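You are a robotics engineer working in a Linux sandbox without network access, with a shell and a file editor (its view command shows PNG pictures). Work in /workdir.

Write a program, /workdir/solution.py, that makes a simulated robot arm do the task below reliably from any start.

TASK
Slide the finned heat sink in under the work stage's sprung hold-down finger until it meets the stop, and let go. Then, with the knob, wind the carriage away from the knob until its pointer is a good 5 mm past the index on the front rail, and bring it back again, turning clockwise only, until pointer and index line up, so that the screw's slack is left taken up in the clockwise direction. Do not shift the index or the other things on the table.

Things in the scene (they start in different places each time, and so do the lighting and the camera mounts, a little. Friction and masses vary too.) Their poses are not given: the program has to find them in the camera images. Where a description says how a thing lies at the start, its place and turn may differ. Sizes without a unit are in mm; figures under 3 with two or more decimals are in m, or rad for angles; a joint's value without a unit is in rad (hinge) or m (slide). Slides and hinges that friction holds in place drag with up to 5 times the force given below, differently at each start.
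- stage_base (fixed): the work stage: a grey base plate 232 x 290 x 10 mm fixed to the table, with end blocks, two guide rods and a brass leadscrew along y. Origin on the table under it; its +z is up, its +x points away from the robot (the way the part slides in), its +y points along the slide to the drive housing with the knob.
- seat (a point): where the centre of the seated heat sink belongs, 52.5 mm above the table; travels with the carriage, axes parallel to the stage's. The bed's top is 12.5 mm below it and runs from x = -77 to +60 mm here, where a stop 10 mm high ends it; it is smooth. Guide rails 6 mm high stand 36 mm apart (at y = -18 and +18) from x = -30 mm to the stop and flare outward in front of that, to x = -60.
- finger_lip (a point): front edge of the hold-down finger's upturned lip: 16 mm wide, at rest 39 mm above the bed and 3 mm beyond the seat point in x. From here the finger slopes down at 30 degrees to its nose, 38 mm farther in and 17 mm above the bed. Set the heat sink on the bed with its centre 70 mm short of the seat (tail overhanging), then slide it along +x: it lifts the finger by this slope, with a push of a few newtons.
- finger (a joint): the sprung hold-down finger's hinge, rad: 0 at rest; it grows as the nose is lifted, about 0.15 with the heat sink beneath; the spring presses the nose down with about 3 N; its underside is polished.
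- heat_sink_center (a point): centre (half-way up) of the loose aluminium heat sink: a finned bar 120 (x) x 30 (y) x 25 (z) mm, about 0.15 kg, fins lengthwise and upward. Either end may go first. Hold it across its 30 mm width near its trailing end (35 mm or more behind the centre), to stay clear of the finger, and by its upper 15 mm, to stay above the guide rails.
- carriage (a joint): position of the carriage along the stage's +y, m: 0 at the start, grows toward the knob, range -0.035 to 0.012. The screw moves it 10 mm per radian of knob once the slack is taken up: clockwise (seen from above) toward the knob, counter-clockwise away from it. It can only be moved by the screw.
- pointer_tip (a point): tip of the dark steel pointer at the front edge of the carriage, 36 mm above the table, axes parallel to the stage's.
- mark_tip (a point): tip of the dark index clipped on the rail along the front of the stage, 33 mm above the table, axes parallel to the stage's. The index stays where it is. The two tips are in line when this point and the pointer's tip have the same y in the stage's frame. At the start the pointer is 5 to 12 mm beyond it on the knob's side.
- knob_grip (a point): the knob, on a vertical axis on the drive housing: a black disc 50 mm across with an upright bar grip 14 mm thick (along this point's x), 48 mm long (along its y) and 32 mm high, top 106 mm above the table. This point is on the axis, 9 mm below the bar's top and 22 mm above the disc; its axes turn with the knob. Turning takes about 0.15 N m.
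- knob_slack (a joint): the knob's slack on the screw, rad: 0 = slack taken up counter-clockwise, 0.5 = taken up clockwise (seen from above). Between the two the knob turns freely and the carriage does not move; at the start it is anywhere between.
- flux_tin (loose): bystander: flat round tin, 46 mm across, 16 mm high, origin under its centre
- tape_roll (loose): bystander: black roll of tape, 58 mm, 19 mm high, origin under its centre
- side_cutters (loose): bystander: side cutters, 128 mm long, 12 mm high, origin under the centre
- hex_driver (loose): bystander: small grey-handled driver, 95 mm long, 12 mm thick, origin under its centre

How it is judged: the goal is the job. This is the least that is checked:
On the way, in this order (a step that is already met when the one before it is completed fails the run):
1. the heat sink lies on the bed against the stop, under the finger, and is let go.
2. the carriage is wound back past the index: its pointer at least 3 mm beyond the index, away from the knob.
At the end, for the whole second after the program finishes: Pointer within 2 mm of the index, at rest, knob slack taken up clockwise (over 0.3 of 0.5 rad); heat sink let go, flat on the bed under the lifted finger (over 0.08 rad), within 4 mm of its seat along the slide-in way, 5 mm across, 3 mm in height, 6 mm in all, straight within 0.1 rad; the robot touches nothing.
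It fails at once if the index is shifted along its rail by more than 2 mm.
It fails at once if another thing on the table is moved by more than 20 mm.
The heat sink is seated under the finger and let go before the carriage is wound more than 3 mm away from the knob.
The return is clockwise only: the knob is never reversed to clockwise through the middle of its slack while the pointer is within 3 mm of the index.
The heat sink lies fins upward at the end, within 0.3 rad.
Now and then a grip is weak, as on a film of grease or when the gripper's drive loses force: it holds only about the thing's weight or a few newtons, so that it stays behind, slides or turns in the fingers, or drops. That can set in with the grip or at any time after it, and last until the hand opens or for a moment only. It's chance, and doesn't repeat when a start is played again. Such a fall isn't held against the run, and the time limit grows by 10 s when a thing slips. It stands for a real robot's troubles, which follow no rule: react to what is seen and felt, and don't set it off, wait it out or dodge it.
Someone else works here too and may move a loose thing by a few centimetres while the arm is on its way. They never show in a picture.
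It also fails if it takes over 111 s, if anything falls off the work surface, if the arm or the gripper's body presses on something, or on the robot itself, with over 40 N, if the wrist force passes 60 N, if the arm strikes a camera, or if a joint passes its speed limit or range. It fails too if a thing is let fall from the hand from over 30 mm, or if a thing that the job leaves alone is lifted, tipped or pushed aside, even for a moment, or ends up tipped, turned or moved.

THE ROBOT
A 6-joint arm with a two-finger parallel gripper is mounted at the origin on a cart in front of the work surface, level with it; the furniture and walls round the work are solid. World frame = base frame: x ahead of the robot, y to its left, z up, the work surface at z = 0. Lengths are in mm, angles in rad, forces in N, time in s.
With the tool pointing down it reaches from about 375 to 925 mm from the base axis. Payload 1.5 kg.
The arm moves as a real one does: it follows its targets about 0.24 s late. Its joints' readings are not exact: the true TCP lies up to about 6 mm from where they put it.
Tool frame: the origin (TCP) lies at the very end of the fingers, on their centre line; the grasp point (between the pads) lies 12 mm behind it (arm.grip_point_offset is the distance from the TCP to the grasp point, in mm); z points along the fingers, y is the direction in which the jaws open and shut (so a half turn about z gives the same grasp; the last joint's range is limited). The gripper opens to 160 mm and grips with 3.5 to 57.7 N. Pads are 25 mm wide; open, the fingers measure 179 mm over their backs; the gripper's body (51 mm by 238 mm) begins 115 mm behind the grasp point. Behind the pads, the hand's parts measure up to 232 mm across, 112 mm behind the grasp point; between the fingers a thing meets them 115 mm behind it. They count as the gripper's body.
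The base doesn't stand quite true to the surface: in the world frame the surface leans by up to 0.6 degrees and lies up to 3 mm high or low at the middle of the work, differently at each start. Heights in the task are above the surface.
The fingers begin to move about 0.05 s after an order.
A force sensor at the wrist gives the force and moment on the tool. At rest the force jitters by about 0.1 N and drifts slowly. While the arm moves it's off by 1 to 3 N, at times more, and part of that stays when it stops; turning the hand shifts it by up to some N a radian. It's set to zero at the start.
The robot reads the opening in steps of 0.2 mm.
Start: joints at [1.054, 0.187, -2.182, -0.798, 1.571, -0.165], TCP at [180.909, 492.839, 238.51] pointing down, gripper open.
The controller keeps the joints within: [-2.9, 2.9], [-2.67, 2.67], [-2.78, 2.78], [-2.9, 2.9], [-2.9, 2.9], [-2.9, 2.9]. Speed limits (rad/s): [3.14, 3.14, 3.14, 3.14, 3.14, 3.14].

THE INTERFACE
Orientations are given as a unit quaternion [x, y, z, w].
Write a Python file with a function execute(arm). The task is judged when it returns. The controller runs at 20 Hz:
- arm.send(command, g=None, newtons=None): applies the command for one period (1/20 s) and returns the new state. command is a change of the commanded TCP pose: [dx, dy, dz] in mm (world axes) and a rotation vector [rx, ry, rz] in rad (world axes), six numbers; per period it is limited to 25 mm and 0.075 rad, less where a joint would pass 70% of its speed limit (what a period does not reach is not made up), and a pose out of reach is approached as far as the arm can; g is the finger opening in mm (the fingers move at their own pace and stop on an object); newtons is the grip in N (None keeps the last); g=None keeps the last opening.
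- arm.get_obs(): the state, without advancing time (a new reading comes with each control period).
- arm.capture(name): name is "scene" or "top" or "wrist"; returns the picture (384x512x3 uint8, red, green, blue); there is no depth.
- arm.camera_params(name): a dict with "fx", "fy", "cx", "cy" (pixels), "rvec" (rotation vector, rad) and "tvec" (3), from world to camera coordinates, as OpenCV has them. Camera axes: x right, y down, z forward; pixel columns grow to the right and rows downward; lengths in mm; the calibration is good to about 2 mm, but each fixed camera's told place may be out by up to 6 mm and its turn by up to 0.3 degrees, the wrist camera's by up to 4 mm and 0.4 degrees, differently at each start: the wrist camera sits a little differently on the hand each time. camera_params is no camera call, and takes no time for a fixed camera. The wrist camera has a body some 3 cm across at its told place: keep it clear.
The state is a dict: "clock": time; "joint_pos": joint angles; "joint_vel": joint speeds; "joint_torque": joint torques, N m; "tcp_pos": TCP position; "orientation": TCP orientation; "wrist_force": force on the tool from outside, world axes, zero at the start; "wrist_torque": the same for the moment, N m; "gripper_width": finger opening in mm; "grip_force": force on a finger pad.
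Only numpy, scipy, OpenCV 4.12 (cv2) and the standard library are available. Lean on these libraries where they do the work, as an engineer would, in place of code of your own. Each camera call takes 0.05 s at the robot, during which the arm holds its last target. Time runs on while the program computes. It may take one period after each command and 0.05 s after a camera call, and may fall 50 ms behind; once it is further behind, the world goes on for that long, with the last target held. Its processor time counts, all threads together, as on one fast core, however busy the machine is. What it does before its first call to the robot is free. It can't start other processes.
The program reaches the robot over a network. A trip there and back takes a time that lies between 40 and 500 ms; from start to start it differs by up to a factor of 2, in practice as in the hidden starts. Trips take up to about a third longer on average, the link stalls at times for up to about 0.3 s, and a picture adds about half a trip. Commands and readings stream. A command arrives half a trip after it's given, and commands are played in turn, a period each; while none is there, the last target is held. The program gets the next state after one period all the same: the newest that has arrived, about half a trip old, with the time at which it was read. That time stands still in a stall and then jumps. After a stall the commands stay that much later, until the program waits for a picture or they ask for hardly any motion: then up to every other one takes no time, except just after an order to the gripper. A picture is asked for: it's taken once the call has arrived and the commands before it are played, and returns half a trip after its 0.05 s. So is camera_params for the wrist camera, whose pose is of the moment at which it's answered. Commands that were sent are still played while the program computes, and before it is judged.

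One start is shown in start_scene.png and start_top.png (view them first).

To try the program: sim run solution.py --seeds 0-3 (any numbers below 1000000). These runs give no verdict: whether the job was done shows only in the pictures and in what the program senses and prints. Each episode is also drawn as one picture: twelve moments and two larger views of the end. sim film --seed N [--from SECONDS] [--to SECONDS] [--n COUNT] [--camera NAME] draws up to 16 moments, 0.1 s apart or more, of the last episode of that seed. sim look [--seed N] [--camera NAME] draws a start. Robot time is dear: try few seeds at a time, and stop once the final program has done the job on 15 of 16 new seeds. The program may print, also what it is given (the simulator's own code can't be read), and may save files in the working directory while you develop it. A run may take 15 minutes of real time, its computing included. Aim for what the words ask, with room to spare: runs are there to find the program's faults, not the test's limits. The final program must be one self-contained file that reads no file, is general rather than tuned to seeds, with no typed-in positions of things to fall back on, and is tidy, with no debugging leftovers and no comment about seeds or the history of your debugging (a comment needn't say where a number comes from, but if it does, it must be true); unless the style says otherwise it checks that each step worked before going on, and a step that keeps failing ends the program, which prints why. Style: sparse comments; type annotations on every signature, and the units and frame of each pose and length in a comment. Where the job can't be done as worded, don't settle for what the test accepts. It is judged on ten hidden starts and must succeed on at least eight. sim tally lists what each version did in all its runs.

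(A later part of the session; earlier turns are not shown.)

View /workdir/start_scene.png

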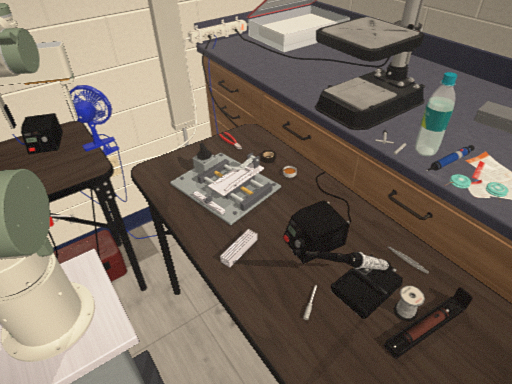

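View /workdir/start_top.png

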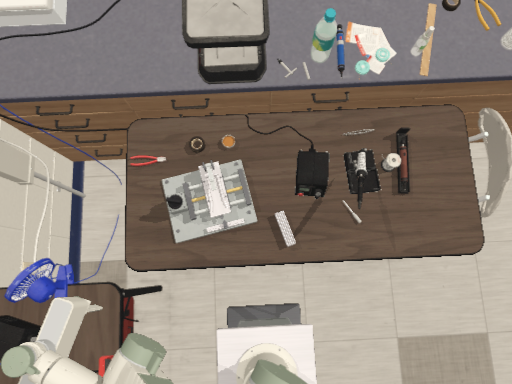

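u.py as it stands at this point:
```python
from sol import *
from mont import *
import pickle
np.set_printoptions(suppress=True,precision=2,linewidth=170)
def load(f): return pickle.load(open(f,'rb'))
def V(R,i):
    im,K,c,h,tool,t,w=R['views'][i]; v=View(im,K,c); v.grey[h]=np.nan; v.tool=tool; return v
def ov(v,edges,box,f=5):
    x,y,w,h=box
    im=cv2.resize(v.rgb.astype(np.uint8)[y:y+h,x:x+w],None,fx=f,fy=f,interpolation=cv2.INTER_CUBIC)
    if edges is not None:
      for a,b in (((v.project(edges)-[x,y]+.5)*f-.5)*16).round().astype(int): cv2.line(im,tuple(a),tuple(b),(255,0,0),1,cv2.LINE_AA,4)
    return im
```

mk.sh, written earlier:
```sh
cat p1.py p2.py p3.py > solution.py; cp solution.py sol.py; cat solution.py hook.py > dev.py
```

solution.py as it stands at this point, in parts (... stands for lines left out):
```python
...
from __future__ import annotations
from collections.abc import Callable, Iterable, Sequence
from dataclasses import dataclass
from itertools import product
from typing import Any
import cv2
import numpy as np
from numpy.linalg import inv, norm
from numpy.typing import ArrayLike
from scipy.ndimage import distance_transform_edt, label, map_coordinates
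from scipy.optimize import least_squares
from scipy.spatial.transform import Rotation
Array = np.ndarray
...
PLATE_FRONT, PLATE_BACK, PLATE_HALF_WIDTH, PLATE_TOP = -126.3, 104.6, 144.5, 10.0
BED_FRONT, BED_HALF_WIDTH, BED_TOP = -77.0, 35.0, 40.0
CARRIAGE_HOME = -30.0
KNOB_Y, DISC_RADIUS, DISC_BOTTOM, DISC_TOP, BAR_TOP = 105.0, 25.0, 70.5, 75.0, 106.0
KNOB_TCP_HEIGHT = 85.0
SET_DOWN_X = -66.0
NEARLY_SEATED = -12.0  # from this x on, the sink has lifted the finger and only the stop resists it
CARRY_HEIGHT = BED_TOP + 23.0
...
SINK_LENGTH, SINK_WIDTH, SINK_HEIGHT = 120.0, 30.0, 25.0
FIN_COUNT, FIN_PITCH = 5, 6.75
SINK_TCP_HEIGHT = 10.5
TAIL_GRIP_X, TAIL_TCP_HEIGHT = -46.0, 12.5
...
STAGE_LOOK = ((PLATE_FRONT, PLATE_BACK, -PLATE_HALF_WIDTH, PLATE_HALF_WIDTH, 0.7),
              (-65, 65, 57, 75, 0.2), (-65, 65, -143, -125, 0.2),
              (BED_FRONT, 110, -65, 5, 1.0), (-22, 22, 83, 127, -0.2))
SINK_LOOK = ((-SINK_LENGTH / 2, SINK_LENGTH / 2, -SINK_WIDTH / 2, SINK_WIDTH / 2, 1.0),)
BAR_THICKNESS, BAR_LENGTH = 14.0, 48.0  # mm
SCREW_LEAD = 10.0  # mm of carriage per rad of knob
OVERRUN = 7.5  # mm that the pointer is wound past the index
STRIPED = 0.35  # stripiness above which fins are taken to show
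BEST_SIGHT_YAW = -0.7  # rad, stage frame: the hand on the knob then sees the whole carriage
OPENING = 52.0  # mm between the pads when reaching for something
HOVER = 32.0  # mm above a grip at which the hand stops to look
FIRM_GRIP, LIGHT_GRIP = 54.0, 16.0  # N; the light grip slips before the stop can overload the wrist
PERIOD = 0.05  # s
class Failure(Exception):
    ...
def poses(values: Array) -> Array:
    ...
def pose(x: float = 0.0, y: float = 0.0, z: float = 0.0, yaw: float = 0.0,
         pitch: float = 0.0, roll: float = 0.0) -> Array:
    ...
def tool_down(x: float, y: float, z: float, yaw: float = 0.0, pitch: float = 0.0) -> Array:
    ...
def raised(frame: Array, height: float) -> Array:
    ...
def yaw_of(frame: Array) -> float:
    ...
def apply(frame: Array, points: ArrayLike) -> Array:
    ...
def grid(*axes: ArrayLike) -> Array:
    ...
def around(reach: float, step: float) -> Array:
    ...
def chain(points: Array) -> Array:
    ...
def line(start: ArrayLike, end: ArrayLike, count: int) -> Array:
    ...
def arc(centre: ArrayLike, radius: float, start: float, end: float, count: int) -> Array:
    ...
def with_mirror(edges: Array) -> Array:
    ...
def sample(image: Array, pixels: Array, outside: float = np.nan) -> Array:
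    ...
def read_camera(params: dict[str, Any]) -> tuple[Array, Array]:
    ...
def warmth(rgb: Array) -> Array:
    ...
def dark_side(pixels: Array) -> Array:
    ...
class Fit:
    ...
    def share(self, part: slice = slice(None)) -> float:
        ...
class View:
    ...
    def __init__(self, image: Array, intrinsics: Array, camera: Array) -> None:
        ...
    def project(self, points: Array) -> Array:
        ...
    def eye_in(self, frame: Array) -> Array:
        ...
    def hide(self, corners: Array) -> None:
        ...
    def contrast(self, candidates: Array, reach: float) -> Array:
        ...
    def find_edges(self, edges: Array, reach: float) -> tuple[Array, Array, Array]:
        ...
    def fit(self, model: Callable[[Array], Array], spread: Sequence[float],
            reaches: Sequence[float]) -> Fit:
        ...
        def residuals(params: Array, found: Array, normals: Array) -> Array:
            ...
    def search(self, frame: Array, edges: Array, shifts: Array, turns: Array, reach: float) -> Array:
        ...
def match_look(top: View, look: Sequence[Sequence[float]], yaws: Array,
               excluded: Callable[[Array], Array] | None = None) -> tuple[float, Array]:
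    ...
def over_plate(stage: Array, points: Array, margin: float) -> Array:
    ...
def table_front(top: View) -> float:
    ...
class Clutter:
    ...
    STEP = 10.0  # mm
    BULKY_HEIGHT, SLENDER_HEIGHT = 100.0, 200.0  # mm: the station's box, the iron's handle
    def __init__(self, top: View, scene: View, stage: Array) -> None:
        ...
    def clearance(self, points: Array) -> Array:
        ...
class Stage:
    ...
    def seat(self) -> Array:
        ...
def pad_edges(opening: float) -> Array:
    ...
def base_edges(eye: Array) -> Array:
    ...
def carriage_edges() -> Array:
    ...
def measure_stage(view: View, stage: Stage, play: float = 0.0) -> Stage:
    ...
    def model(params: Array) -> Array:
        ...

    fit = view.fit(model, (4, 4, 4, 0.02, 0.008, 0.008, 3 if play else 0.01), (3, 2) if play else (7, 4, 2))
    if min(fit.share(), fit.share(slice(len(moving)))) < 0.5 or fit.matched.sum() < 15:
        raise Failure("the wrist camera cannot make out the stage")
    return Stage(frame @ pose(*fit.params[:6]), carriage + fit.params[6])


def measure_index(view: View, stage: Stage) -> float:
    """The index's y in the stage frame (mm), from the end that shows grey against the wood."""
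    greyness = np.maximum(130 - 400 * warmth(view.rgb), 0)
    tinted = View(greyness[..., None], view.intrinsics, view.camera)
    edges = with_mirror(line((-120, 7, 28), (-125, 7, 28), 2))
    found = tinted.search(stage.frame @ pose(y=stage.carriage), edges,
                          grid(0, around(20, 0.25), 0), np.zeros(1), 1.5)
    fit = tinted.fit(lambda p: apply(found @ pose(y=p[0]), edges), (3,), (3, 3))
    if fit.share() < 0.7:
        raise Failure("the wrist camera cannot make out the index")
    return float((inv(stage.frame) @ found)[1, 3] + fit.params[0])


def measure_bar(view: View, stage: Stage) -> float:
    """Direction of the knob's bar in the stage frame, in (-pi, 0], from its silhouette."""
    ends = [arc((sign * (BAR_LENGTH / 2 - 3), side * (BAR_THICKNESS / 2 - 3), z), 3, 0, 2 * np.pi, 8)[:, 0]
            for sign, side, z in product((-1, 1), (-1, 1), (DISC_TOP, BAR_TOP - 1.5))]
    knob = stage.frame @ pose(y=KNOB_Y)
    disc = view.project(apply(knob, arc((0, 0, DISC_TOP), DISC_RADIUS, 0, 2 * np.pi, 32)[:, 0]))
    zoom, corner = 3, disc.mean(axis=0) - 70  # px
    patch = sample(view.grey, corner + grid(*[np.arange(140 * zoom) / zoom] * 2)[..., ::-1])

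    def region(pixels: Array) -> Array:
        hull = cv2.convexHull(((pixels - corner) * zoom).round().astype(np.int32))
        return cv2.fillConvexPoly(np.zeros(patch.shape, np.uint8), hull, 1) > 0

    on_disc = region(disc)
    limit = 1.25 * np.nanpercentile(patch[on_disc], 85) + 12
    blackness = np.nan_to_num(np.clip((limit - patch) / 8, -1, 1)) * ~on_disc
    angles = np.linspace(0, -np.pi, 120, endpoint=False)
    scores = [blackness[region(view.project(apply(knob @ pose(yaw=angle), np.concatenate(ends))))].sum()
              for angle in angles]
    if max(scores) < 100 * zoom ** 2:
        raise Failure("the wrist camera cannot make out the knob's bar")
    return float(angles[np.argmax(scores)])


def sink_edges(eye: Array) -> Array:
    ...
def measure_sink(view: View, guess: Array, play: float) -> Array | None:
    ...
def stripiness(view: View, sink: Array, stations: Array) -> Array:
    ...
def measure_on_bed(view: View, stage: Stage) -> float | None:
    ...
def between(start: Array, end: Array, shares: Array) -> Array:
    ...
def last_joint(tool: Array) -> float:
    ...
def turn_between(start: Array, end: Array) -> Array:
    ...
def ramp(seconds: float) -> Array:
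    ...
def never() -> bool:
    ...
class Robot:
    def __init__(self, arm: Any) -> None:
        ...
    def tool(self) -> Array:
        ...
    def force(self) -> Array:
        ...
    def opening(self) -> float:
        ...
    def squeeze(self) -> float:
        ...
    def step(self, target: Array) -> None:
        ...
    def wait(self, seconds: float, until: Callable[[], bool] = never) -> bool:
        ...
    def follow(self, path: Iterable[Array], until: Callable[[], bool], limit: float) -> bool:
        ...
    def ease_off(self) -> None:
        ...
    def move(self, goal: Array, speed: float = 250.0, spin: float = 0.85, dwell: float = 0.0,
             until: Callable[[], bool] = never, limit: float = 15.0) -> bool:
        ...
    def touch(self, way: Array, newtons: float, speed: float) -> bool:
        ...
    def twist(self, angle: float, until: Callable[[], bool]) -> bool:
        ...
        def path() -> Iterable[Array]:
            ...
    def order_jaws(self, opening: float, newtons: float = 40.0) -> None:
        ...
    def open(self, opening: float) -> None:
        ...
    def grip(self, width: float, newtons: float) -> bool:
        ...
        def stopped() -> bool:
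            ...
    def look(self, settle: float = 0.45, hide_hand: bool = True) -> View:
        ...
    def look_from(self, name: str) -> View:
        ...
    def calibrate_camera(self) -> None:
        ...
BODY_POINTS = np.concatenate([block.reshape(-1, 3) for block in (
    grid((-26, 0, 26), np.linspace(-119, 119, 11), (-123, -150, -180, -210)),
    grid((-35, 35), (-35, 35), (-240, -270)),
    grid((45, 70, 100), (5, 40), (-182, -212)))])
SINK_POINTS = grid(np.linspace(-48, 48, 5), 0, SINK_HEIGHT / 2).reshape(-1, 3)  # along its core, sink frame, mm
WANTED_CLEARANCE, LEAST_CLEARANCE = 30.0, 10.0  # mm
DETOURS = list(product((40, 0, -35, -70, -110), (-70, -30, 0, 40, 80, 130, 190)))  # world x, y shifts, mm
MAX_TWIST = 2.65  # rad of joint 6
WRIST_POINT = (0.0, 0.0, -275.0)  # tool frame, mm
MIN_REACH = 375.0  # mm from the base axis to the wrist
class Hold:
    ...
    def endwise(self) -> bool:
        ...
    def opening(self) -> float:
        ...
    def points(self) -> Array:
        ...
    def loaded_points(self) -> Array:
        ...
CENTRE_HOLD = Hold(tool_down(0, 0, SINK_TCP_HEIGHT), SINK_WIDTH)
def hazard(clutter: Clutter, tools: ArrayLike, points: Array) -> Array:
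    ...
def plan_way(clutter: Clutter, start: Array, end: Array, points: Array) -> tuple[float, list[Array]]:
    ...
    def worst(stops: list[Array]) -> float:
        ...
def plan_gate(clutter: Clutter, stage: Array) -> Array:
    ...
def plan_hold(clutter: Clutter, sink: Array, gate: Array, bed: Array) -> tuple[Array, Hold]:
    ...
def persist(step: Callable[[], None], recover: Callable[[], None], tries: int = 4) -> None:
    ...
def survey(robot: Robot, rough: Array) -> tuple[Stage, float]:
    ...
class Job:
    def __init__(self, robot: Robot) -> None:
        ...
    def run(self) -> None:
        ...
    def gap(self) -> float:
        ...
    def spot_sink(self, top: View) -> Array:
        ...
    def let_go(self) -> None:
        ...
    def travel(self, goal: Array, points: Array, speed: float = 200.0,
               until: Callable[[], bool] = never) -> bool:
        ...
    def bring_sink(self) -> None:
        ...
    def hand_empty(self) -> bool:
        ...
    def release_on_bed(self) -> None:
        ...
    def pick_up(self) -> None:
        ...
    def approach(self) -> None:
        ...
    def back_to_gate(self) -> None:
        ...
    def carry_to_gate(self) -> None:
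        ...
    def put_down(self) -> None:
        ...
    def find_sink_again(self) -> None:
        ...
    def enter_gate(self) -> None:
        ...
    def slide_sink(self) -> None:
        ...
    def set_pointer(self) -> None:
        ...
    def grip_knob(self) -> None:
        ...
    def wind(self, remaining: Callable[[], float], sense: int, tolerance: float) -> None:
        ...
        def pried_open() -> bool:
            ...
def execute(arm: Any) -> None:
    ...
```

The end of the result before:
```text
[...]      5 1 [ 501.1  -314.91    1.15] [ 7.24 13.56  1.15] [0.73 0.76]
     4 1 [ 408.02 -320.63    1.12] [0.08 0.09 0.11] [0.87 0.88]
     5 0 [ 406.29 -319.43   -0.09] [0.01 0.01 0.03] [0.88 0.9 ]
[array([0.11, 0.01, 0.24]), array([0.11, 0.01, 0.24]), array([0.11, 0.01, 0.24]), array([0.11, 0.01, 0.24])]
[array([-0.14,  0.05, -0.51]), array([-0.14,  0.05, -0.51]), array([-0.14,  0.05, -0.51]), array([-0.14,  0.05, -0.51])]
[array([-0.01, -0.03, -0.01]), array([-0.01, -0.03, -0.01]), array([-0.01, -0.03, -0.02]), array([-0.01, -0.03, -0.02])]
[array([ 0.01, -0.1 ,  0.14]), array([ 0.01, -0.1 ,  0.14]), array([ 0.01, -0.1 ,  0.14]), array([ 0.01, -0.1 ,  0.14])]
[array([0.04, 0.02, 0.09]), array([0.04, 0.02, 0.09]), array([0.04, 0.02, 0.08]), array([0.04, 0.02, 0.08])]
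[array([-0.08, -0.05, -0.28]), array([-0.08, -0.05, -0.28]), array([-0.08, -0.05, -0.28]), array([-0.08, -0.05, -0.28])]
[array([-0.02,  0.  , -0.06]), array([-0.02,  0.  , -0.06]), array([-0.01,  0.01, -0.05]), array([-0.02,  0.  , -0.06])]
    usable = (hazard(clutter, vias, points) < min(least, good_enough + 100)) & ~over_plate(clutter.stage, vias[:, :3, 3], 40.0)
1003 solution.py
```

```bash
cd /workdir; sed -n 1,62p solution.py; sed -n '/^def table_front/,/^# ---.*wrist camera/p' solution.py; cat p2.py
```

```bash
cd /workdir; cat p3.py
```

```text
"""Seat the heat sink on the work stage, then wind the pointer onto the index, clockwise last.

Units everywhere: lengths in mm, angles in rad, forces in N, times in s, image places in px.
A pose is a 4x4 matrix, in the world frame unless its comment names another one.
  stage frame: on the table, x = 0 at the seat, y = 0 in the middle of the base plate,
               +x the way the sink slides in, +y toward the knob, +z up.
  sink frame:  under the heat sink's centre, x along the fins, +z up.
  tool frame:  at the TCP, +z along the fingers, y across the jaws, +x toward the wrist camera.
An edge list is an (N, 2, 3) array of short segments, each seen with its bright side on the left.
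"""
from __future__ import annotations

from collections.abc import Callable, Iterable, Sequence
from dataclasses import dataclass
from itertools import product
from typing import Any

import cv2
import numpy as np
from numpy.linalg import inv, norm
from numpy.typing import ArrayLike
from scipy.ndimage import distance_transform_edt, label, map_coordinates
from scipy.optimize import least_squares
from scipy.spatial.transform import Rotation

Array = np.ndarray

# Stage frame, mm.
PLATE_FRONT, PLATE_BACK, PLATE_HALF_WIDTH, PLATE_TOP = -126.3, 104.6, 144.5, 10.0
BED_FRONT, BED_HALF_WIDTH, BED_TOP = -77.0, 35.0, 40.0
CARRIAGE_HOME = -30.0
KNOB_Y, DISC_RADIUS, DISC_BOTTOM, DISC_TOP, BAR_TOP = 105.0, 25.0, 70.5, 75.0, 106.0
KNOB_TCP_HEIGHT = 85.0
SET_DOWN_X = -66.0
NEARLY_SEATED = -12.0  # from this x on, the sink has lifted the finger and only the stop resists it
CARRY_HEIGHT = BED_TOP + 23.0
# Sink frame, mm.
SINK_LENGTH, SINK_WIDTH, SINK_HEIGHT = 120.0, 30.0, 25.0
FIN_COUNT, FIN_PITCH = 5, 6.75
SINK_TCP_HEIGHT = 10.5
TAIL_GRIP_X, TAIL_TCP_HEIGHT = -46.0, 12.5
# Seen from above, in the thing's own frame: x from, x to, y from, y to (mm) and brightness.
STAGE_LOOK = ((PLATE_FRONT, PLATE_BACK, -PLATE_HALF_WIDTH, PLATE_HALF_WIDTH, 0.7),
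              (-65, 65, 57, 75, 0.2), (-65, 65, -143, -125, 0.2),
              (BED_FRONT, 110, -65, 5, 1.0), (-22, 22, 83, 127, -0.2))
SINK_LOOK = ((-SINK_LENGTH / 2, SINK_LENGTH / 2, -SINK_WIDTH / 2, SINK_WIDTH / 2, 1.0),)

BAR_THICKNESS, BAR_LENGTH = 14.0, 48.0  # mm
SCREW_LEAD = 10.0  # mm of carriage per rad of knob
OVERRUN = 7.5  # mm that the pointer is wound past the index
STRIPED = 0.35  # stripiness above which fins are taken to show
BEST_SIGHT_YAW = -0.7  # rad, stage frame: the hand on the knob then sees the whole carriage
OPENING = 52.0  # mm between the pads when reaching for something
HOVER = 32.0  # mm above a grip at which the hand stops to look
FIRM_GRIP, LIGHT_GRIP = 54.0, 16.0  # N; the light grip slips before the stop can overload the wrist
PERIOD = 0.05  # s


class Failure(Exception):
    """A step did not work."""


def table_front(top: View) -> float:
    """World x (mm) of the table's edge nearest the robot."""
    xs = np.arange(240.0, 640.0, 4.0)
    smooth = cv2.GaussianBlur(top.rgb, (0, 0), 0.8)
    colours = np.median(sample(smooth, top.project(grid(xs, around(450, 10), 0)[:, :, 0]), 0.0), axis=1)
    wood = np.median(colours[len(xs) // 3:], axis=0)
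    return float(xs[np.argmax(norm(colours - wood, axis=1) < 0.25 * norm(wood))])


class Clutter:
    """Distance to the space that the black soldering gear may fill, from its two silhouettes."""

    STEP = 10.0  # mm
    BULKY_HEIGHT, SLENDER_HEIGHT = 100.0, 200.0  # mm: the station's box, the iron's handle

    def __init__(self, top: View, scene: View, stage: Array) -> None:
        voxels = grid(580 + around(240, self.STEP), around(560, self.STEP),
                      140 + around(110, self.STEP))  # world
        self.origin, self.stage, self.table_front = voxels[0, 0, 0], stage, table_front(top)
        filled = ~over_plate(stage, voxels, 0.0) & (voxels[..., 2] <= self.SLENDER_HEIGHT)
        for view in (top, scene):
            pixels, smooth = view.project(voxels), cv2.GaussianBlur(view.rgb, (0, 0), 0.8)
            wood = np.median(sample(smooth, pixels[:, :, 0], 0.0).reshape(-1, 3), axis=0)
            black = np.float32((warmth(smooth) < 0.78 * warmth(wood)) & (smooth[..., 0] < 0.9 * wood[0]))
            if view is top:
                cores = cv2.erode(cv2.morphologyEx(black, cv2.MORPH_CLOSE, np.ones((5, 5))), np.ones((11, 11)))
                lumps, _ = label(cv2.dilate(black, np.ones((3, 3))) * cv2.dilate(cores, np.ones((65, 65))))
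                black *= np.isin(lumps, lumps[(cores > 0) & (lumps > 0)])
                bulky = sample(cv2.dilate(cores, np.ones((21, 21))), pixels, 0.0) > 0.5
                filled &= ~bulky | (voxels[..., 2] <= self.BULKY_HEIGHT)
            else:
                black = cv2.morphologyEx(black, cv2.MORPH_CLOSE, np.ones((15, 15)))
            filled &= sample(cv2.dilate(black, np.ones((5, 5))), pixels, 0.0) > 0.05
        lumps, _ = label(filled, np.ones((3, 3, 3)))
        filled &= np.bincount(lumps.ravel())[lumps] > 4
        self.distances = distance_transform_edt(~filled) * self.STEP

    def clearance(self, points: Array) -> Array:
        """Distance (mm) from each world point."""
        cells = np.moveaxis((points - self.origin) / self.STEP, -1, 0)
        return map_coordinates(self.distances, cells, order=1, mode="nearest")


# ---------------------------------------------------------------- wrist camera


# ---------------------------------------------------------------- arm

def between(start: Array, end: Array, shares: Array) -> Array:
    """Poses along the straight way; the hand turns the way round that its last joint allows."""
    ends = [np.r_[frame[:3, 3], Rotation.from_matrix((frame @ pose(roll=np.pi))[:3, :3]).as_euler("ZYX")]
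            for frame in (start, end)]
    for values, frame in zip(ends, (start, end)):
        values[3] = np.arctan2(frame[1, 3], frame[0, 3]) - last_joint(frame)
    return poses(ends[0] + np.outer(shares, ends[1] - ends[0])) @ pose(roll=np.pi)


def last_joint(tool: Array) -> float:
    """Rough angle of joint 6 for a world tool pose that points down."""
    return float((np.arctan2(tool[1, 3], tool[0, 3]) - yaw_of(tool) + np.pi) % (2 * np.pi) - np.pi)


def turn_between(start: Array, end: Array) -> Array:
    return Rotation.from_matrix(end[:3, :3] @ start[:3, :3].T).as_rotvec()


def ramp(seconds: float) -> Array:
    """Shares of a smooth move, one for each period, the last being 1."""
    return (1 - np.cos(np.linspace(0, np.pi, int(seconds / PERIOD) + 2)[1:])) / 2


def never() -> bool:
    return False


class Robot:
    def __init__(self, arm: Any) -> None:
        self.arm = arm
        self.intrinsics, camera = read_camera(arm.camera_params("wrist"))
        self.state = arm.get_obs()
        self.mount = inv(self.tool) @ camera  # wrist camera pose, tool frame
        self.target = self.tool  # commanded tool pose

    @property
    def tool(self) -> Array:
        frame = pose(*self.state["tcp_pos"])
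        frame[:3, :3] = Rotation.from_quat(self.state["orientation"]).as_matrix()
        return frame

    @property
    def force(self) -> Array:
        return np.array(self.state["wrist_force"])

    @property
    def opening(self) -> float:
        return float(self.state["gripper_width"])

    @property
    def squeeze(self) -> float:
        return float(self.state["grip_force"])

    def step(self, target: Array) -> None:
        self.state = self.arm.send(np.r_[target[:3, 3] - self.target[:3, 3], turn_between(self.target, target)])
        self.target = target

    def wait(self, seconds: float, until: Callable[[], bool] = never) -> bool:
        for _ in range(round(seconds / PERIOD)):
            self.step(self.target)
            if until():
                return True
        return False

    def follow(self, path: Iterable[Array], until: Callable[[], bool], limit: float) -> bool:
        """Play one pose a period; True if `until` cut it short. A force rise over limit is a failure."""
        ceiling = norm(self.force) + limit
        for target in path:
            self.step(target)
            if norm(self.force) > ceiling:
                push = self.force
                self.ease_off()
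                raise Failure(f"the hand met a force of {norm(push):.0f} N")
            if until():
                return True
        return False

    def ease_off(self) -> None:
        """Take the target back to where the hand was when it last reported."""
        shift = self.tool[:3, 3] - self.target[:3, 3]
        count = int(norm(shift) / 12) + 1
        for _ in range(count):
            self.step(pose(*shift / count) @ self.target)

    def move(self, goal: Array, speed: float = 250.0, spin: float = 0.85, dwell: float = 0.0,
             until: Callable[[], bool] = never, limit: float = 15.0) -> bool:
        """Smooth straight move at mean rates of speed (mm/s) and spin (rad/s), then dwell s at the goal."""
        probes = between(self.target, goal, np.linspace(0, 1, 5))
        angle = sum(norm(turn_between(a, b)) for a, b in zip(probes, probes[1:]))
        distance = norm(goal[:3, 3] - self.target[:3, 3])
        shares = ramp(max(distance / speed, angle / spin, np.sqrt(distance / 220), np.sqrt(angle / 1.2)))
        return self.follow([*between(self.target, goal, shares), *[goal] * round(dwell / PERIOD)], until, limit)

    def touch(self, way: Array, newtons: float, speed: float) -> bool:
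        """Creep along way (world, mm) at speed (mm/s) until the force against it has grown by newtons."""
        start, before, length = self.target, self.force, norm(way)
        travel = np.minimum(np.arange(0, length + 0.6 * speed, speed * PERIOD), length)
        touched = self.follow([pose(*way * done / length) @ start for done in travel],
                              lambda: (before - self.force) @ way > newtons * length, 30.0)
        if touched:
            self.ease_off()
        return touched

    def twist(self, angle: float, until: Callable[[], bool]) -> bool:
        """Turn about the fingers' axis, counter-clockwise from above, giving way to any force over 4 N."""
        def path() -> Iterable[Array]:
            turns = angle * np.diff(ramp(max(abs(angle) / 0.55, 0.4)), prepend=0.0)
            for turn in np.r_[turns, np.zeros(9)]:
                give = 0.04 * PERIOD * self.force * (1 - 4 / max(norm(self.force), 4))  # world, mm
                yield pose(*give) @ self.target @ pose(yaw=-turn)

        return self.follow(path(), until, 30.0)

    def order_jaws(self, opening: float, newtons: float = 40.0) -> None:
        self.state = self.arm.send(np.zeros(6), g=opening, newtons=newtons)

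    def open(self, opening: float) -> None:
        self.order_jaws(opening)
        if not self.wait(3.0, lambda: self.opening > opening - 3):
            raise Failure("the hand does not open")

    def grip(self, width: float, newtons: float) -> bool:
        """Close the hand; True if it stopped on something of the given width."""
        history = [self.opening]

        def stopped() -> bool:
            history.append(self.opening)
            return len(history) > 5 and history[-1] < history[0] - 1 and np.ptp(history[-5:]) < 0.3 \
                and (history[-1] < width + 2 or len(history) > 30)

        self.order_jaws(0.0, newtons)
        self.wait(2.5, stopped)
        return abs(self.opening - width) < 2.5

    def look(self, settle: float = 0.45, hide_hand: bool = True) -> View:
        self.wait(settle)
        image = self.arm.capture("wrist")
        self.state = self.arm.get_obs()
        view = View(image, self.intrinsics, self.tool @ self.mount)
        if hide_hand:
            inner = self.opening / 2 - 0.5
            finger = np.array([(x, y, z) for x in (-14, 14) for z, back in ((1, 11), (-122, 14))
                               for y in (inner, inner + back)])  # tool frame
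            root = grid((-22, 22), (inner, inner + 60), (-122, -140))
            for part, side in product((finger, root), (1, -1)):
                view.hide(apply(self.tool, part * (1, side, 1)))
        return view

    def look_from(self, name: str) -> View:
        return View(self.arm.capture(name), *read_camera(self.arm.camera_params(name)))

    def calibrate_camera(self) -> None:
        """Correct the wrist camera's mount from where it sees the pads."""
        view, edges = self.look(0.8, hide_hand=False), pad_edges(self.opening)
        seen = view.search(self.tool, edges, grid(around(7, 1), around(7, 1), around(4, 2)), np.zeros(1), 2)
        fit = view.fit(lambda p: apply(seen @ pose(*p), edges), (3, 3, 3, 0.006, 0.006, 0.006), (4, 2))
        if fit.share() < 0.7:
            raise Failure("the wrist camera cannot make out the pads")
        self.mount = inv(seen @ pose(*fit.params)) @ view.camera


# ---------------------------------------------------------------- planning round the clutter

# Points on the gripper's body, the wrist and its camera, tool frame, mm.
BODY_POINTS = np.concatenate([block.reshape(-1, 3) for block in (
    grid((-26, 0, 26), np.linspace(-119, 119, 11), (-123, -150, -180, -210)),
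    grid((-35, 35), (-35, 35), (-240, -270)),
    grid((45, 70, 100), (5, 40), (-182, -212)))])
SINK_POINTS = grid(np.linspace(-48, 48, 5), 0, SINK_HEIGHT / 2).reshape(-1, 3)  # along its core, sink frame, mm
WANTED_CLEARANCE, LEAST_CLEARANCE = 30.0, 10.0  # mm
DETOURS = list(product((40, 0, -35, -70, -110), (-70, -30, 0, 40, 80, 130, 190)))  # world x, y shifts, mm
MAX_TWIST = 2.65  # rad of joint 6
WRIST_POINT = (0.0, 0.0, -275.0)  # tool frame, mm
MIN_REACH = 375.0  # mm from the base axis to the wrist
```

```text
@dataclass
class Hold:
    tool: Array  # tool pose, sink frame
    width: float  # mm between the pads: the sink's width, or its length when held end to end

    @property
    def endwise(self) -> bool:
        return self.width == SINK_LENGTH

    @property
    def opening(self) -> float:
        return self.width + OPENING - SINK_WIDTH

    @property
    def points(self) -> Array:
        """Points on the open hand, tool frame, mm."""
        back = self.opening / 2 + 10
        return np.concatenate([BODY_POINTS, grid((-13, 13), (-back, back), np.linspace(0, -100, 5)).reshape(-1, 3)])

    @property
    def loaded_points(self) -> Array:
        return np.concatenate([self.points, apply(inv(self.tool), SINK_POINTS)])


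CENTRE_HOLD = Hold(tool_down(0, 0, SINK_TCP_HEIGHT), SINK_WIDTH)


def hazard(clutter: Clutter, tools: ArrayLike, points: Array) -> Array:
    """Cost of each world tool pose: tool-frame points near the clutter, or the TCP near the table's edge.

    It is infinite too close to the clutter and where the arm cannot go.
    """
    tools = np.asarray(tools)
    turns, places = tools[:, :3, :3], tools[:, :3, 3]
    clearance = clutter.clearance(points @ turns.transpose(0, 2, 1) + places[:, None]).min(axis=1)
    wrist = (turns @ WRIST_POINT + places)[:, :2]
    reach = norm(wrist, axis=1)
    twist = np.arccos(np.clip((wrist[:, 1] * turns[:, 0, 1] - wrist[:, 0] * turns[:, 1, 1]) / reach, -1, 1))
    allowed = (clearance > LEAST_CLEARANCE) & (reach > MIN_REACH) & (twist < MAX_TWIST)
    crowding = np.maximum(WANTED_CLEARANCE - clearance, 0)
    brink = np.maximum(clutter.table_front + 50 - places[:, 0], 0)
    return np.where(allowed, 0.4 * crowding ** 2 + 0.015 * brink ** 2, np.inf)


def plan_way(clutter: Clutter, start: Array, end: Array, points: Array) -> tuple[float, list[Array]]:
    """Cost and waypoints (world tool poses) of the safest short way, straight or by one stop."""
    def worst(stops: list[Array]) -> float:
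        legs = [between(a, b, np.linspace(0, 1, 24)) for a, b in zip([start, *stops], stops)]
        return float(hazard(clutter, np.concatenate(legs), points).max())

    good_enough = hazard(clutter, [start, end], points).max() + 5
    least, best = worst([end]), [end]
    if least <= good_enough:
        return least, best
    along = between(start, end, np.linspace(0, 1, 4))
    vias = np.array([pose(x, y) @ frame for frame in along for x, y in DETOURS])
    lengths = norm(vias[:, :3, 3] - start[:3, 3], axis=1) + norm(vias[:, :3, 3] - end[:3, 3], axis=1)
    usable = (hazard(clutter, vias, points) < min(least, good_enough + 100)) & ~over_plate(clutter.stage, vias[:, :3, 3], 40.0)
    for via in vias[usable][np.argsort(lengths[usable])]:
        cost = worst([via, end])
        if cost < least:
            least, best = cost, [via, end]
        if least <= good_enough:
            break
    return least, best


def plan_gate(clutter: Clutter, stage: Array) -> Array:
    """World pose in the open, beside the stage, at which the carried sink is checked."""
    gates = [stage @ pose(SET_DOWN_X - back, -PLATE_HALF_WIDTH - 45, CARRY_HEIGHT) for back in range(10, 100, 15)]
    points = np.concatenate([CENTRE_HOLD.loaded_points, CENTRE_HOLD.loaded_points + (15, 0, 0)])
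    return gates[int(hazard(clutter, gates @ CENTRE_HOLD.tool, points).argmin())]


def plan_hold(clutter: Clutter, sink: Array, gate: Array, bed: Array) -> tuple[Array, Hold]:
    """The most central, upright hold that gets the sink past the clutter; end to end if need be.

    sink, gate and bed are world poses of the sink. The first is returned with its leading end along +x.
    """
    options = []
    grips = [(x, 0.0, SINK_WIDTH) for x in around(45, 15)] + [(0, side * np.pi / 2, SINK_LENGTH) for side in (1, -1)]
    for flip, (x, yaw, width), pitch in product((0, np.pi), grips, around(0.6, 0.15)):
        frame = sink @ pose(yaw=flip)
        hold = Hold(tool_down(x, 0, SINK_TCP_HEIGHT + 8 * abs(pitch), yaw, pitch), width)
        grasp = frame @ hold.tool
        tools = [grasp, raised(grasp, HOVER), raised(grasp, CARRY_HEIGHT), gate @ hold.tool]
        cost = 1.0 * abs(x) + 40 * abs(pitch) + 60 * abs(yaw) + 6 * abs(last_joint(grasp) - last_joint(tools[-1]))
        cost += hazard(clutter, tools if yaw else [*tools, bed @ hold.tool], hold.points).max()
        options.append((cost, frame, hold))
    least, best = np.inf, None
    for cost, frame, hold in sorted(options, key=lambda option: option[0])[:30]:
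        if cost + 15 < least:
            above = raised(frame @ hold.tool, CARRY_HEIGHT)
            cost += plan_way(clutter, above, gate @ hold.tool, hold.loaded_points)[0]
            if cost < least:
                least, best = cost, (frame, hold)
    if best is None:
        raise Failure("no grip on the heat sink keeps clear of the soldering gear")
    return best


# ---------------------------------------------------------------- the job

def persist(step: Callable[[], None], recover: Callable[[], None], tries: int = 4) -> None:
    for left in reversed(range(tries)):
        try:
            return step()
        except Failure as failure:
            if not left:
                raise
            print(f"Trying again: {failure}")
            recover()


def survey(robot: Robot, rough: Array) -> tuple[Stage, float]:
    """Calibrate the wrist camera, then measure the stage (from a rough world pose) and the index's y on it."""
    robot.move(rough @ tool_down(-80, -14, 135))
    robot.calibrate_camera()
    view = robot.look(0.0)
    robot.target = robot.tool  # the first reading was taken before the arm had settled
    edges = np.concatenate([base_edges(view.eye_in(rough)), carriage_edges() + [0, CARRIAGE_HOME, 0]])
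    frame = view.search(rough, edges, grid(around(30, 3), around(30, 3), 0), around(0.06, 0.03), 4)
    stage = measure_stage(view, measure_stage(view, Stage(frame)), 3.0)
    return stage, measure_index(view, stage)


class Job:
    def __init__(self, robot: Robot) -> None:
        self.robot = robot
        top, scene = robot.look_from("top"), robot.look_from("scene")
        score, rough = match_look(top, STAGE_LOOK, around(0.6, 0.06))
        if score < 0.5:
            raise Failure("the top camera does not show the stage")
        self.stage, self.index = survey(robot, rough)  # index: y in the stage frame, mm
        self.top_correction = pose(*self.stage.frame[:2, 3] - rough[:2, 3])  # world, mm
        top.camera = self.top_correction @ top.camera
        self.sink = self.spot_sink(top)  # world pose, as last seen on the table
        self.clutter = Clutter(top, scene, self.stage.frame)
        self.gate = plan_gate(self.clutter, self.stage.frame)  # world pose of the sink
        self.hold = CENTRE_HOLD
        self.on_bed = np.nan  # x of the sink's centre in the stage frame, mm
        self.wound_past = False

    def run(self) -> None:
        self.enter_gate()
        persist(self.bring_sink, self.find_sink_again)
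        persist(self.slide_sink, self.release_on_bed)
        persist(self.set_pointer, self.let_go)

    @property
    def gap(self) -> float:
        """How far the pointer is from the index toward the knob, mm."""
        return self.stage.carriage - self.index

    def spot_sink(self, top: View) -> Array:
        score, sink = match_look(top, SINK_LOOK, around(1.5, 0.12),
                                 lambda points: over_plate(self.stage.frame, points, 10.0))
        if score < 0.77:
            raise Failure("the top camera does not show the heat sink on the table")
        return sink

    def let_go(self) -> None:
        self.robot.open(self.hold.opening)
        self.robot.move(raised(self.robot.target, HOVER), limit=25.0)

    # ------------------------------------------------------------ heat sink

    def travel(self, goal: Array, points: Array, speed: float = 200.0,
               until: Callable[[], bool] = never) -> bool:
        cost, stops = plan_way(self.clutter, self.robot.target, goal, points)
        if cost == np.inf:
            raise Failure("the soldering gear is in the way")
        return any(self.robot.move(stop, speed, dwell=0.15, until=until) for stop in stops)

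    def bring_sink(self) -> None:
        robot = self.robot
        self.pick_up()
        self.carry_to_gate()
        if self.hold.endwise:
            self.put_down()
            self.let_go()
            self.pick_up()
            self.carry_to_gate()
        resting = self.stage.seat() @ pose(SET_DOWN_X) @ self.hold.tool
        if not robot.move(raised(resting, CARRY_HEIGHT - BED_TOP), 150, dwell=0.3, until=self.hand_empty):
            robot.move(raised(resting, 12), dwell=0.3)
            robot.touch(np.array([0.0, 0.0, -17.0]), 2.5, 6.0)
        self.release_on_bed()

    def hand_empty(self) -> bool:
        return self.robot.opening < self.hold.width - 3

    def release_on_bed(self) -> None:
        """Let go, then measure the stage and the sink's place on its bed."""
        self.let_go()
        self.robot.move(self.stage.seat() @ tool_down(-112, 0, SINK_HEIGHT + 17))
        view = self.robot.look(0.6)
        self.stage = measure_stage(view, self.stage, 14.0)
        centre = measure_on_bed(view, self.stage)
        if centre is None:
            raise Failure("the heat sink is not on the bed")
        self.on_bed = centre

    def pick_up(self) -> None:
        robot, planned_for = self.robot, None
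        for _ in range(5):
            if planned_for is None or norm(self.sink[:2, 3] - planned_for) > 5:
                self.approach()
                planned_for = self.sink[:2, 3]
            robot.move(raised(self.sink @ self.hold.tool, HOVER))
            view = robot.look()
            seen = measure_sink(view, self.sink, 52)
            if seen is None:
                raise Failure("the wrist camera does not show the heat sink lying fins upward")
            change, self.sink = inv(self.sink) @ seen, seen
            if norm(change[:3, 3]) < 3 and abs(yaw_of(change)) < 0.04:
                break
        else:
            raise Failure("the heat sink does not stay in one place")
        if not self.hold.endwise and np.percentile(stripiness(view, self.sink, around(50, 1)), 80) < STRIPED:
            raise Failure("the heat sink does not lie fins upward")
        robot.move(self.sink @ self.hold.tool, 28, dwell=0.4, limit=6.0)
        if not robot.grip(self.hold.width, FIRM_GRIP):
            raise Failure("the hand did not close on the heat sink")

    def approach(self) -> None:
        """Choose a hold on the sink and bring the open hand over it."""
        robot = self.robot
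        self.sink, hold = plan_hold(self.clutter, self.sink, self.gate, self.stage.seat() @ pose(SET_DOWN_X))
        hover, above = (raised(self.sink @ hold.tool, height) for height in (HOVER, CARRY_HEIGHT))
        costs = hazard(self.clutter, between(robot.target, hover, np.linspace(0, 1, 40)), hold.points)
        straight = costs.max() < max(costs[0], costs[-1]) + 5
        if not straight:
            self.back_to_gate()
            robot.move(self.gate @ hold.tool)
        self.hold = hold
        robot.order_jaws(hold.opening)
        if not straight:
            self.travel(above, hold.points)

    def back_to_gate(self) -> None:
        goal = self.gate @ self.hold.tool
        self.robot.move(raised(self.robot.target, max(goal[2, 3] - self.robot.target[2, 3], 0.0)))
        self.travel(goal, self.hold.points)

    def carry_to_gate(self) -> None:
        robot, hold = self.robot, self.hold
        lost = (robot.move(raised(robot.target, CARRY_HEIGHT), 80, dwell=0.2, until=self.hand_empty)
                or self.travel(self.gate @ hold.tool, hold.loaded_points, 150, self.hand_empty))
        seen = None if lost else measure_sink(robot.look(), self.gate, 8)
        if self.hand_empty():
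            raise Failure("the heat sink slipped out of the hand")
        slip = None if seen is None else (hold.tool @ inv(robot.tool) @ seen)[:3, 3]  # sink frame, mm
        if slip is None or abs(slip[0]) > 8 or abs(slip[2]) > 7 or robot.squeeze < 0.9 * FIRM_GRIP:
            self.put_down()
            raise Failure("the heat sink is not firm in the hand")
        self.hold = Hold(pose(-slip[0]) @ hold.tool, hold.width)

    def put_down(self) -> None:
        """Set the sink on the table under the gate, gripping loosely so that it can settle level."""
        robot = self.robot
        robot.order_jaws(0.0, LIGHT_GRIP)
        robot.move(raised(robot.target, 12 - CARRY_HEIGHT), 35, dwell=0.3)
        robot.touch(np.array([0.0, 0.0, -17.0]), 4.0, 6.0)
        self.sink = raised(self.gate, -CARRY_HEIGHT)

    def find_sink_again(self) -> None:
        robot, frame = self.robot, self.stage.frame
        self.let_go()
        if not over_plate(frame, robot.target[:3, 3], 40.0):
            self.back_to_gate()
        robot.move(raised(robot.target, 150 - robot.target[2, 3]))
        robot.move(frame @ tool_down(-80, 130, 170), dwell=0.2)
        top = robot.look_from("top")
        top.camera = self.top_correction @ top.camera
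        self.sink = self.spot_sink(top)
        robot.move(frame @ tool_down(-80, 0, 150))
        self.enter_gate()

    def enter_gate(self) -> None:
        self.hold = CENTRE_HOLD
        self.robot.order_jaws(OPENING)
        self.robot.move(raised(self.gate @ self.hold.tool, 15))

    def slide_sink(self) -> None:
        robot, seat, start = self.robot, self.stage.seat(), self.on_bed
        tail = tool_down(TAIL_GRIP_X, 0, TAIL_TCP_HEIGHT)  # sink frame
        robot.move(seat @ pose(start, 0, 28) @ tail)
        robot.move(seat @ pose(start) @ tail, 28, dwell=0.4, limit=6.0)
        if not robot.grip(SINK_WIDTH, LIGHT_GRIP):
            raise Failure("the hand did not close on the heat sink's tail")
        if start < NEARLY_SEATED:
            for x, speed in ((-28.0, 25), (-6.0, 9)):  # sink's x in the stage frame (mm), mm/s
                start = max(start, x)
                robot.move(seat @ pose(start) @ tail, speed, limit=22.0)
        robot.wait(0.6)
        if not robot.touch((7 - start) * seat[:3, 0], 4.0, 2.5):
            raise Failure("the heat sink did not meet the stop")
        self.release_on_bed()
        if self.on_bed < NEARLY_SEATED:
            raise Failure("the heat sink stuck short of the stop")

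    # ------------------------------------------------------------ knob

    def set_pointer(self) -> None:
        if self.gap > 0.5:
            self.wound_past = False
        self.grip_knob()
        if not self.wound_past:
            self.wind(lambda: self.gap + OVERRUN, 1, 1.0)
            self.wound_past = True
        self.wind(lambda: -self.gap - (1.0 if self.gap < -2.5 else 0.0), -1, 0.3)
        self.let_go()
        self.robot.order_jaws(2 * OPENING)
        self.robot.move(self.stage.frame @ tool_down(-90, self.index + self.robot.mount[1, 3], 125))
        view = self.robot.look()
        self.stage = measure_stage(view, self.stage, 4.0)
        self.index = measure_index(view, self.stage)
        if abs(self.gap) > 1.2:
            raise Failure(f"the pointer is {self.gap:+.1f} mm from the index")

    def grip_knob(self) -> None:
        robot = self.robot
        robot.order_jaws(2 * OPENING)
        climb = BAR_TOP + 18 - (inv(self.stage.frame) @ robot.target)[2, 3]
        robot.move(raised(robot.target, max(climb, 0.0)))
        robot.move(self.stage.frame @ tool_down(25, KNOB_Y + 10, BAR_TOP + 22))
        view = robot.look()
        self.stage = measure_stage(view, self.stage, 22.0)
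        bar = measure_bar(view, self.stage)
        # Of the two equal grips, take the one whose coming turn keeps the carriage best in sight.
        coming = (self.gap if self.wound_past else self.gap + OVERRUN) / SCREW_LEAD
        bar += np.pi * round((BEST_SIGHT_YAW - bar - coming / 2) / np.pi)
        hold = tool_down(0, KNOB_Y, KNOB_TCP_HEIGHT, bar)  # stage frame
        robot.order_jaws(OPENING)
        robot.move(raised(self.stage.frame @ hold, HOVER))
        robot.move(self.stage.frame @ hold, 40, limit=6.0)
        self.stage = measure_stage(robot.look(), self.stage, 2.0)
        robot.move(self.stage.frame @ hold, dwell=0.3)
        if not robot.grip(BAR_THICKNESS, FIRM_GRIP):
            raise Failure("the hand did not close on the knob")

    def wind(self, remaining: Callable[[], float], sense: int, tolerance: float) -> None:
        """Turn one way only (sense +1: counter-clockwise) until under tolerance mm of travel remain.

        No turn allows for the slack, so none can carry the pointer too far.
        """
        robot = self.robot

        def pried_open() -> bool:
            return abs(robot.opening - BAR_THICKNESS) > 3

        for _ in range(7):
            if remaining() < tolerance:
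                return
            angle = sense * remaining() / SCREW_LEAD
            if abs(last_joint(robot.target) - angle) > MAX_TWIST:
                raise Failure("the hand cannot turn any farther")
            if robot.twist(angle, pried_open):
                robot.wait(0.5)
                raise Failure("the knob turned in the fingers")
            self.stage = measure_stage(robot.look(0.1), self.stage, remaining() + 3)
        raise Failure("the carriage does not follow the knob")


def execute(arm: Any) -> None:
    try:
        job = Job(Robot(arm))
        job.run()
        print(f"Done: heat sink seated, pointer {job.gap:+.1f} mm from the index")
    except Failure as failure:
        print(f"Stopped: {failure}")
```

```bash
cd /workdir; cp sol.py old.py; python3 - <<'E'
def rep(s,a,b):
    assert a in s,a
    return s.replace(a,b)
s=open('p1.py').read()
a=s.index('def measure_index'); b=s.index('def measure_bar')
s=s[:a]+'''def measure_index(view: View, stage: Stage) -> float:
    """The index's y in the stage frame, mm. It shows grey against the wood, and dark on its rail."""
    tinted = View(np.maximum(130 - 400 * warmth(view.rgb), 0)[..., None], view.intrinsics, view.camera)
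    cues = ((tinted, with_mirror(line((-120, 7, 28), (-125, 7, 28), 2))),  # edges in the stage frame
            (view, with_mirror(line((-114, 7.3, 27), (-104, 7.3, 27), 3))))
    ys = stage.carriage + around(20, 0.25)
    shifts = grid(0, ys, 0).reshape(-1, 1, 1, 3)
    y = ys[np.argmax(sum(picture.contrast(apply(stage.frame, edges + shifts), 1.5) for picture, edges in cues))]
    for picture, edges in cues:
        fit = picture.fit(lambda p: apply(stage.frame @ pose(y=y + p[0]), edges), (3,), (3, 2))
        if fit.share() > 0.6 and abs(fit.params[0]) < 1.5:
            return float(y + fit.params[0])
    raise Failure("the wrist camera cannot make out the index")


'''+s[b:]
s=rep(s,"# N; the light grip slips before the stop can overload the wrist","# N")
s=rep(s,"CARRY_HEIGHT = BED_TOP + 23.0","CARRY_HEIGHT = BED_TOP + 23.0  # clears the guide rails even if the sink slides down to the fingertips")
s=rep(s,'''def between''','''def between''') if 'def between' in s else s
open('p1.py','w').write(s)
s=open('p2.py').read()
s=rep(s,'''            return len(history) > 5 and history[-1] < history[0] - 1 and np.ptp(history[-5:]) < 0.3 \\
                and (history[-1] < width + 2 or len(history) > 30)''','''            return self.opening < width + 2.5 and np.ptp(history[-5:]) < 0.3''')
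s=rep(s,"speed: float = 250.0, spin: float = 0.85, dwell","speed: float = 250.0, dwell")
s=rep(s,"at mean rates of speed (mm/s) and spin (rad/s), then dwell s at the goal","to a world tool pose at a mean speed (mm/s), then dwell s there")
s=rep(s,"angle / spin","angle / 0.85")
s=rep(s,"def last_joint","def last_joint")
open('p2.py','w').write(s)
s=open('p3.py').read()
s=rep(s,"    usable = (hazard(clutter, vias, points) < min(least, good_enough + 100)) & ~over_plate(clutter.stage, vias[:, :3, 3], 40.0)","    usable = hazard(clutter, vias, points) < min(least, good_enough + 100)\n    usable &= ~over_plate(clutter.stage, vias[:, :3, 3], 40.0)")
s=rep(s,"    points = np.concatenate([CENTRE_HOLD.loaded_points, CENTRE_HOLD.loaded_points + (15, 0, 0)])","    room_ahead = CENTRE_HOLD.loaded_points + (15, 0, 0)  # tool frame, mm\n    points = np.concatenate([CENTRE_HOLD.loaded_points, room_ahead])")
s=rep(s,"cost = 1.0 * abs(x)","cost = abs(x)")
s=rep(s,"        options.append((cost, frame, hold))","        hand = apply(grasp, hold.points)\n        cost += 150 * over_plate(clutter.stage, hand[hand[:, 2] < BED_TOP], 4.0).any()\n        options.append((cost, frame, hold))")
s=rep(s,"def persist(",'''# Tool poses in the stage frame, mm.
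SURVEY_VIEW = tool_down(-80, -14, 135)
KNOB_VIEW = tool_down(25, KNOB_Y + 10, BAR_TOP + 22)
OUT_OF_TOP_VIEW = tool_down(-80, 130, 170)
# Tool pose in the frame of the seated sink, mm.
BED_VIEW = tool_down(-112, 0, SINK_HEIGHT + 17)


def persist(''')
s=rep(s,"rough @ tool_down(-80, -14, 135)","rough @ SURVEY_VIEW")
s=rep(s,"seat() @ tool_down(-112, 0, SINK_HEIGHT + 17)","seat() @ BED_VIEW")
s=rep(s,"frame @ tool_down(-80, 130, 170)","frame @ OUT_OF_TOP_VIEW")
s=rep(s,"frame @ tool_down(-80, 0, 150)","frame @ SURVEY_VIEW")
s=rep(s,"frame @ tool_down(25, KNOB_Y + 10, BAR_TOP + 22)","frame @ KNOB_VIEW")
s=rep(s,"frame @ tool_down(-90, self.index + self.robot.mount[1, 3], 125)","frame @ SURVEY_VIEW")
s=rep(s,'''            robot.move(raised(resting, 12), dwell=0.3)
            robot.touch(np.array([0.0, 0.0, -17.0]), 2.5, 6.0)
''','''            self.lower(resting)
''')
s=rep(s,'''        robot = self.robot
        robot.order_jaws(0.0, LIGHT_GRIP)
        robot.move(raised(robot.target, 12 - CARRY_HEIGHT), 35, dwell=0.3)
        robot.touch(np.array([0.0, 0.0, -17.0]), 4.0, 6.0)
        self.sink = raised(self.gate, -CARRY_HEIGHT)
''','''        self.robot.order_jaws(0.0, LIGHT_GRIP)
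        self.sink = raised(self.gate, -CARRY_HEIGHT)
        self.lower(self.sink @ self.hold.tool)

    def lower(self, resting: Array) -> None:
        """Lower the sink until it is felt to rest, at about the given world tool pose."""
        self.robot.move(raised(resting, 12), 35, dwell=0.3)
        if not self.robot.touch(np.array([0.0, 0.0, -19.0]), 2.5, 6.0):
            print("The heat sink was not felt to touch down")
''')
s=rep(s,"        self.wind(lambda: -self.gap - (1.0","        # The return stops 1 mm short and makes up the rest after another look.\n        self.wind(lambda: -self.gap - (1.0")
s=rep(s,"robot.target)[2, 3]\n","robot.target)[2, 3]  # mm\n")
open('p3.py','w').write(s)
E
sh mk.sh; awk 'length>120' solution.py; python3 -c "
from u import *
import glob,old
for f in glob.glob('d/r*.pk'):
    R=load(f); o=[]
    for i,off in ((3,tool_down(-80,-14,135)),):
        v=V(R,i); fr=match_look(V(R,0),STAGE_LOOK,around(.6,.06))[1]
        ed=np.concatenate([base_edges(v.eye_in(fr)),carriage_edges()+[0,-30,0]]); st=measure_stage(v,Stage(v.search(fr,ed,grid(around(30,3),around(30,3),0),around(.06,.03),4)))
        o+=[old.measure_index(v,st),measure_index(v,st)]
        v.rgb[:]=v.rgb.mean(2,keepdims=True)
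        try:o+=[measure_index(v,st)]
        except Failure:o+=[0]
    if len(R['views'])>14:
        v=V(R,-1); st=measure_stage(v,st,14); o+=[measure_index(v,st)]
    print(f,np.array(o))
"
```

```text
undefined set() unused {'Callable', 'execute', 'annotations', 'Iterable', 'ArrayLike', 'Array', 'Any', 'Sequence'}
d/r7156.pk [-41.12 -41.12 -41.12 -41.07]
d/r5615.pk [-39.96 -39.96   0.   -39.7 ]
d/r6738.pk [-38.32 -38.32 -38.24 -38.38]
d/r4600.pk [-38.23 -38.22 -38.26 -37.96]
d/r1278.pk [-35.29 -35.29 -34.89 -35.21]
d/r5177.pk [-37.84 -37.86 -37.96 -37.95]
d/r682.pk [-39.13 -39.14 -39.74 -38.98]
d/r9924.pk [-37.16 -37.16 -37.56 -37.47]
d/r3359.pk [-35.13 -35.14 -35.17 -35.09]
d/r8852.pk [-35.35 -35.35 -35.62 -35.19]
d/r8816.pk [-37.12 -37.12 -36.64 -37.18]
d/r1890.pk [-37.39 -37.39 -37.24 -37.19]
d/r4777.pk [-38.38 -38.39 -38.21 -38.46]
d/r9437.pk [-37.51 -37.51 -37.66 -37.47]
```

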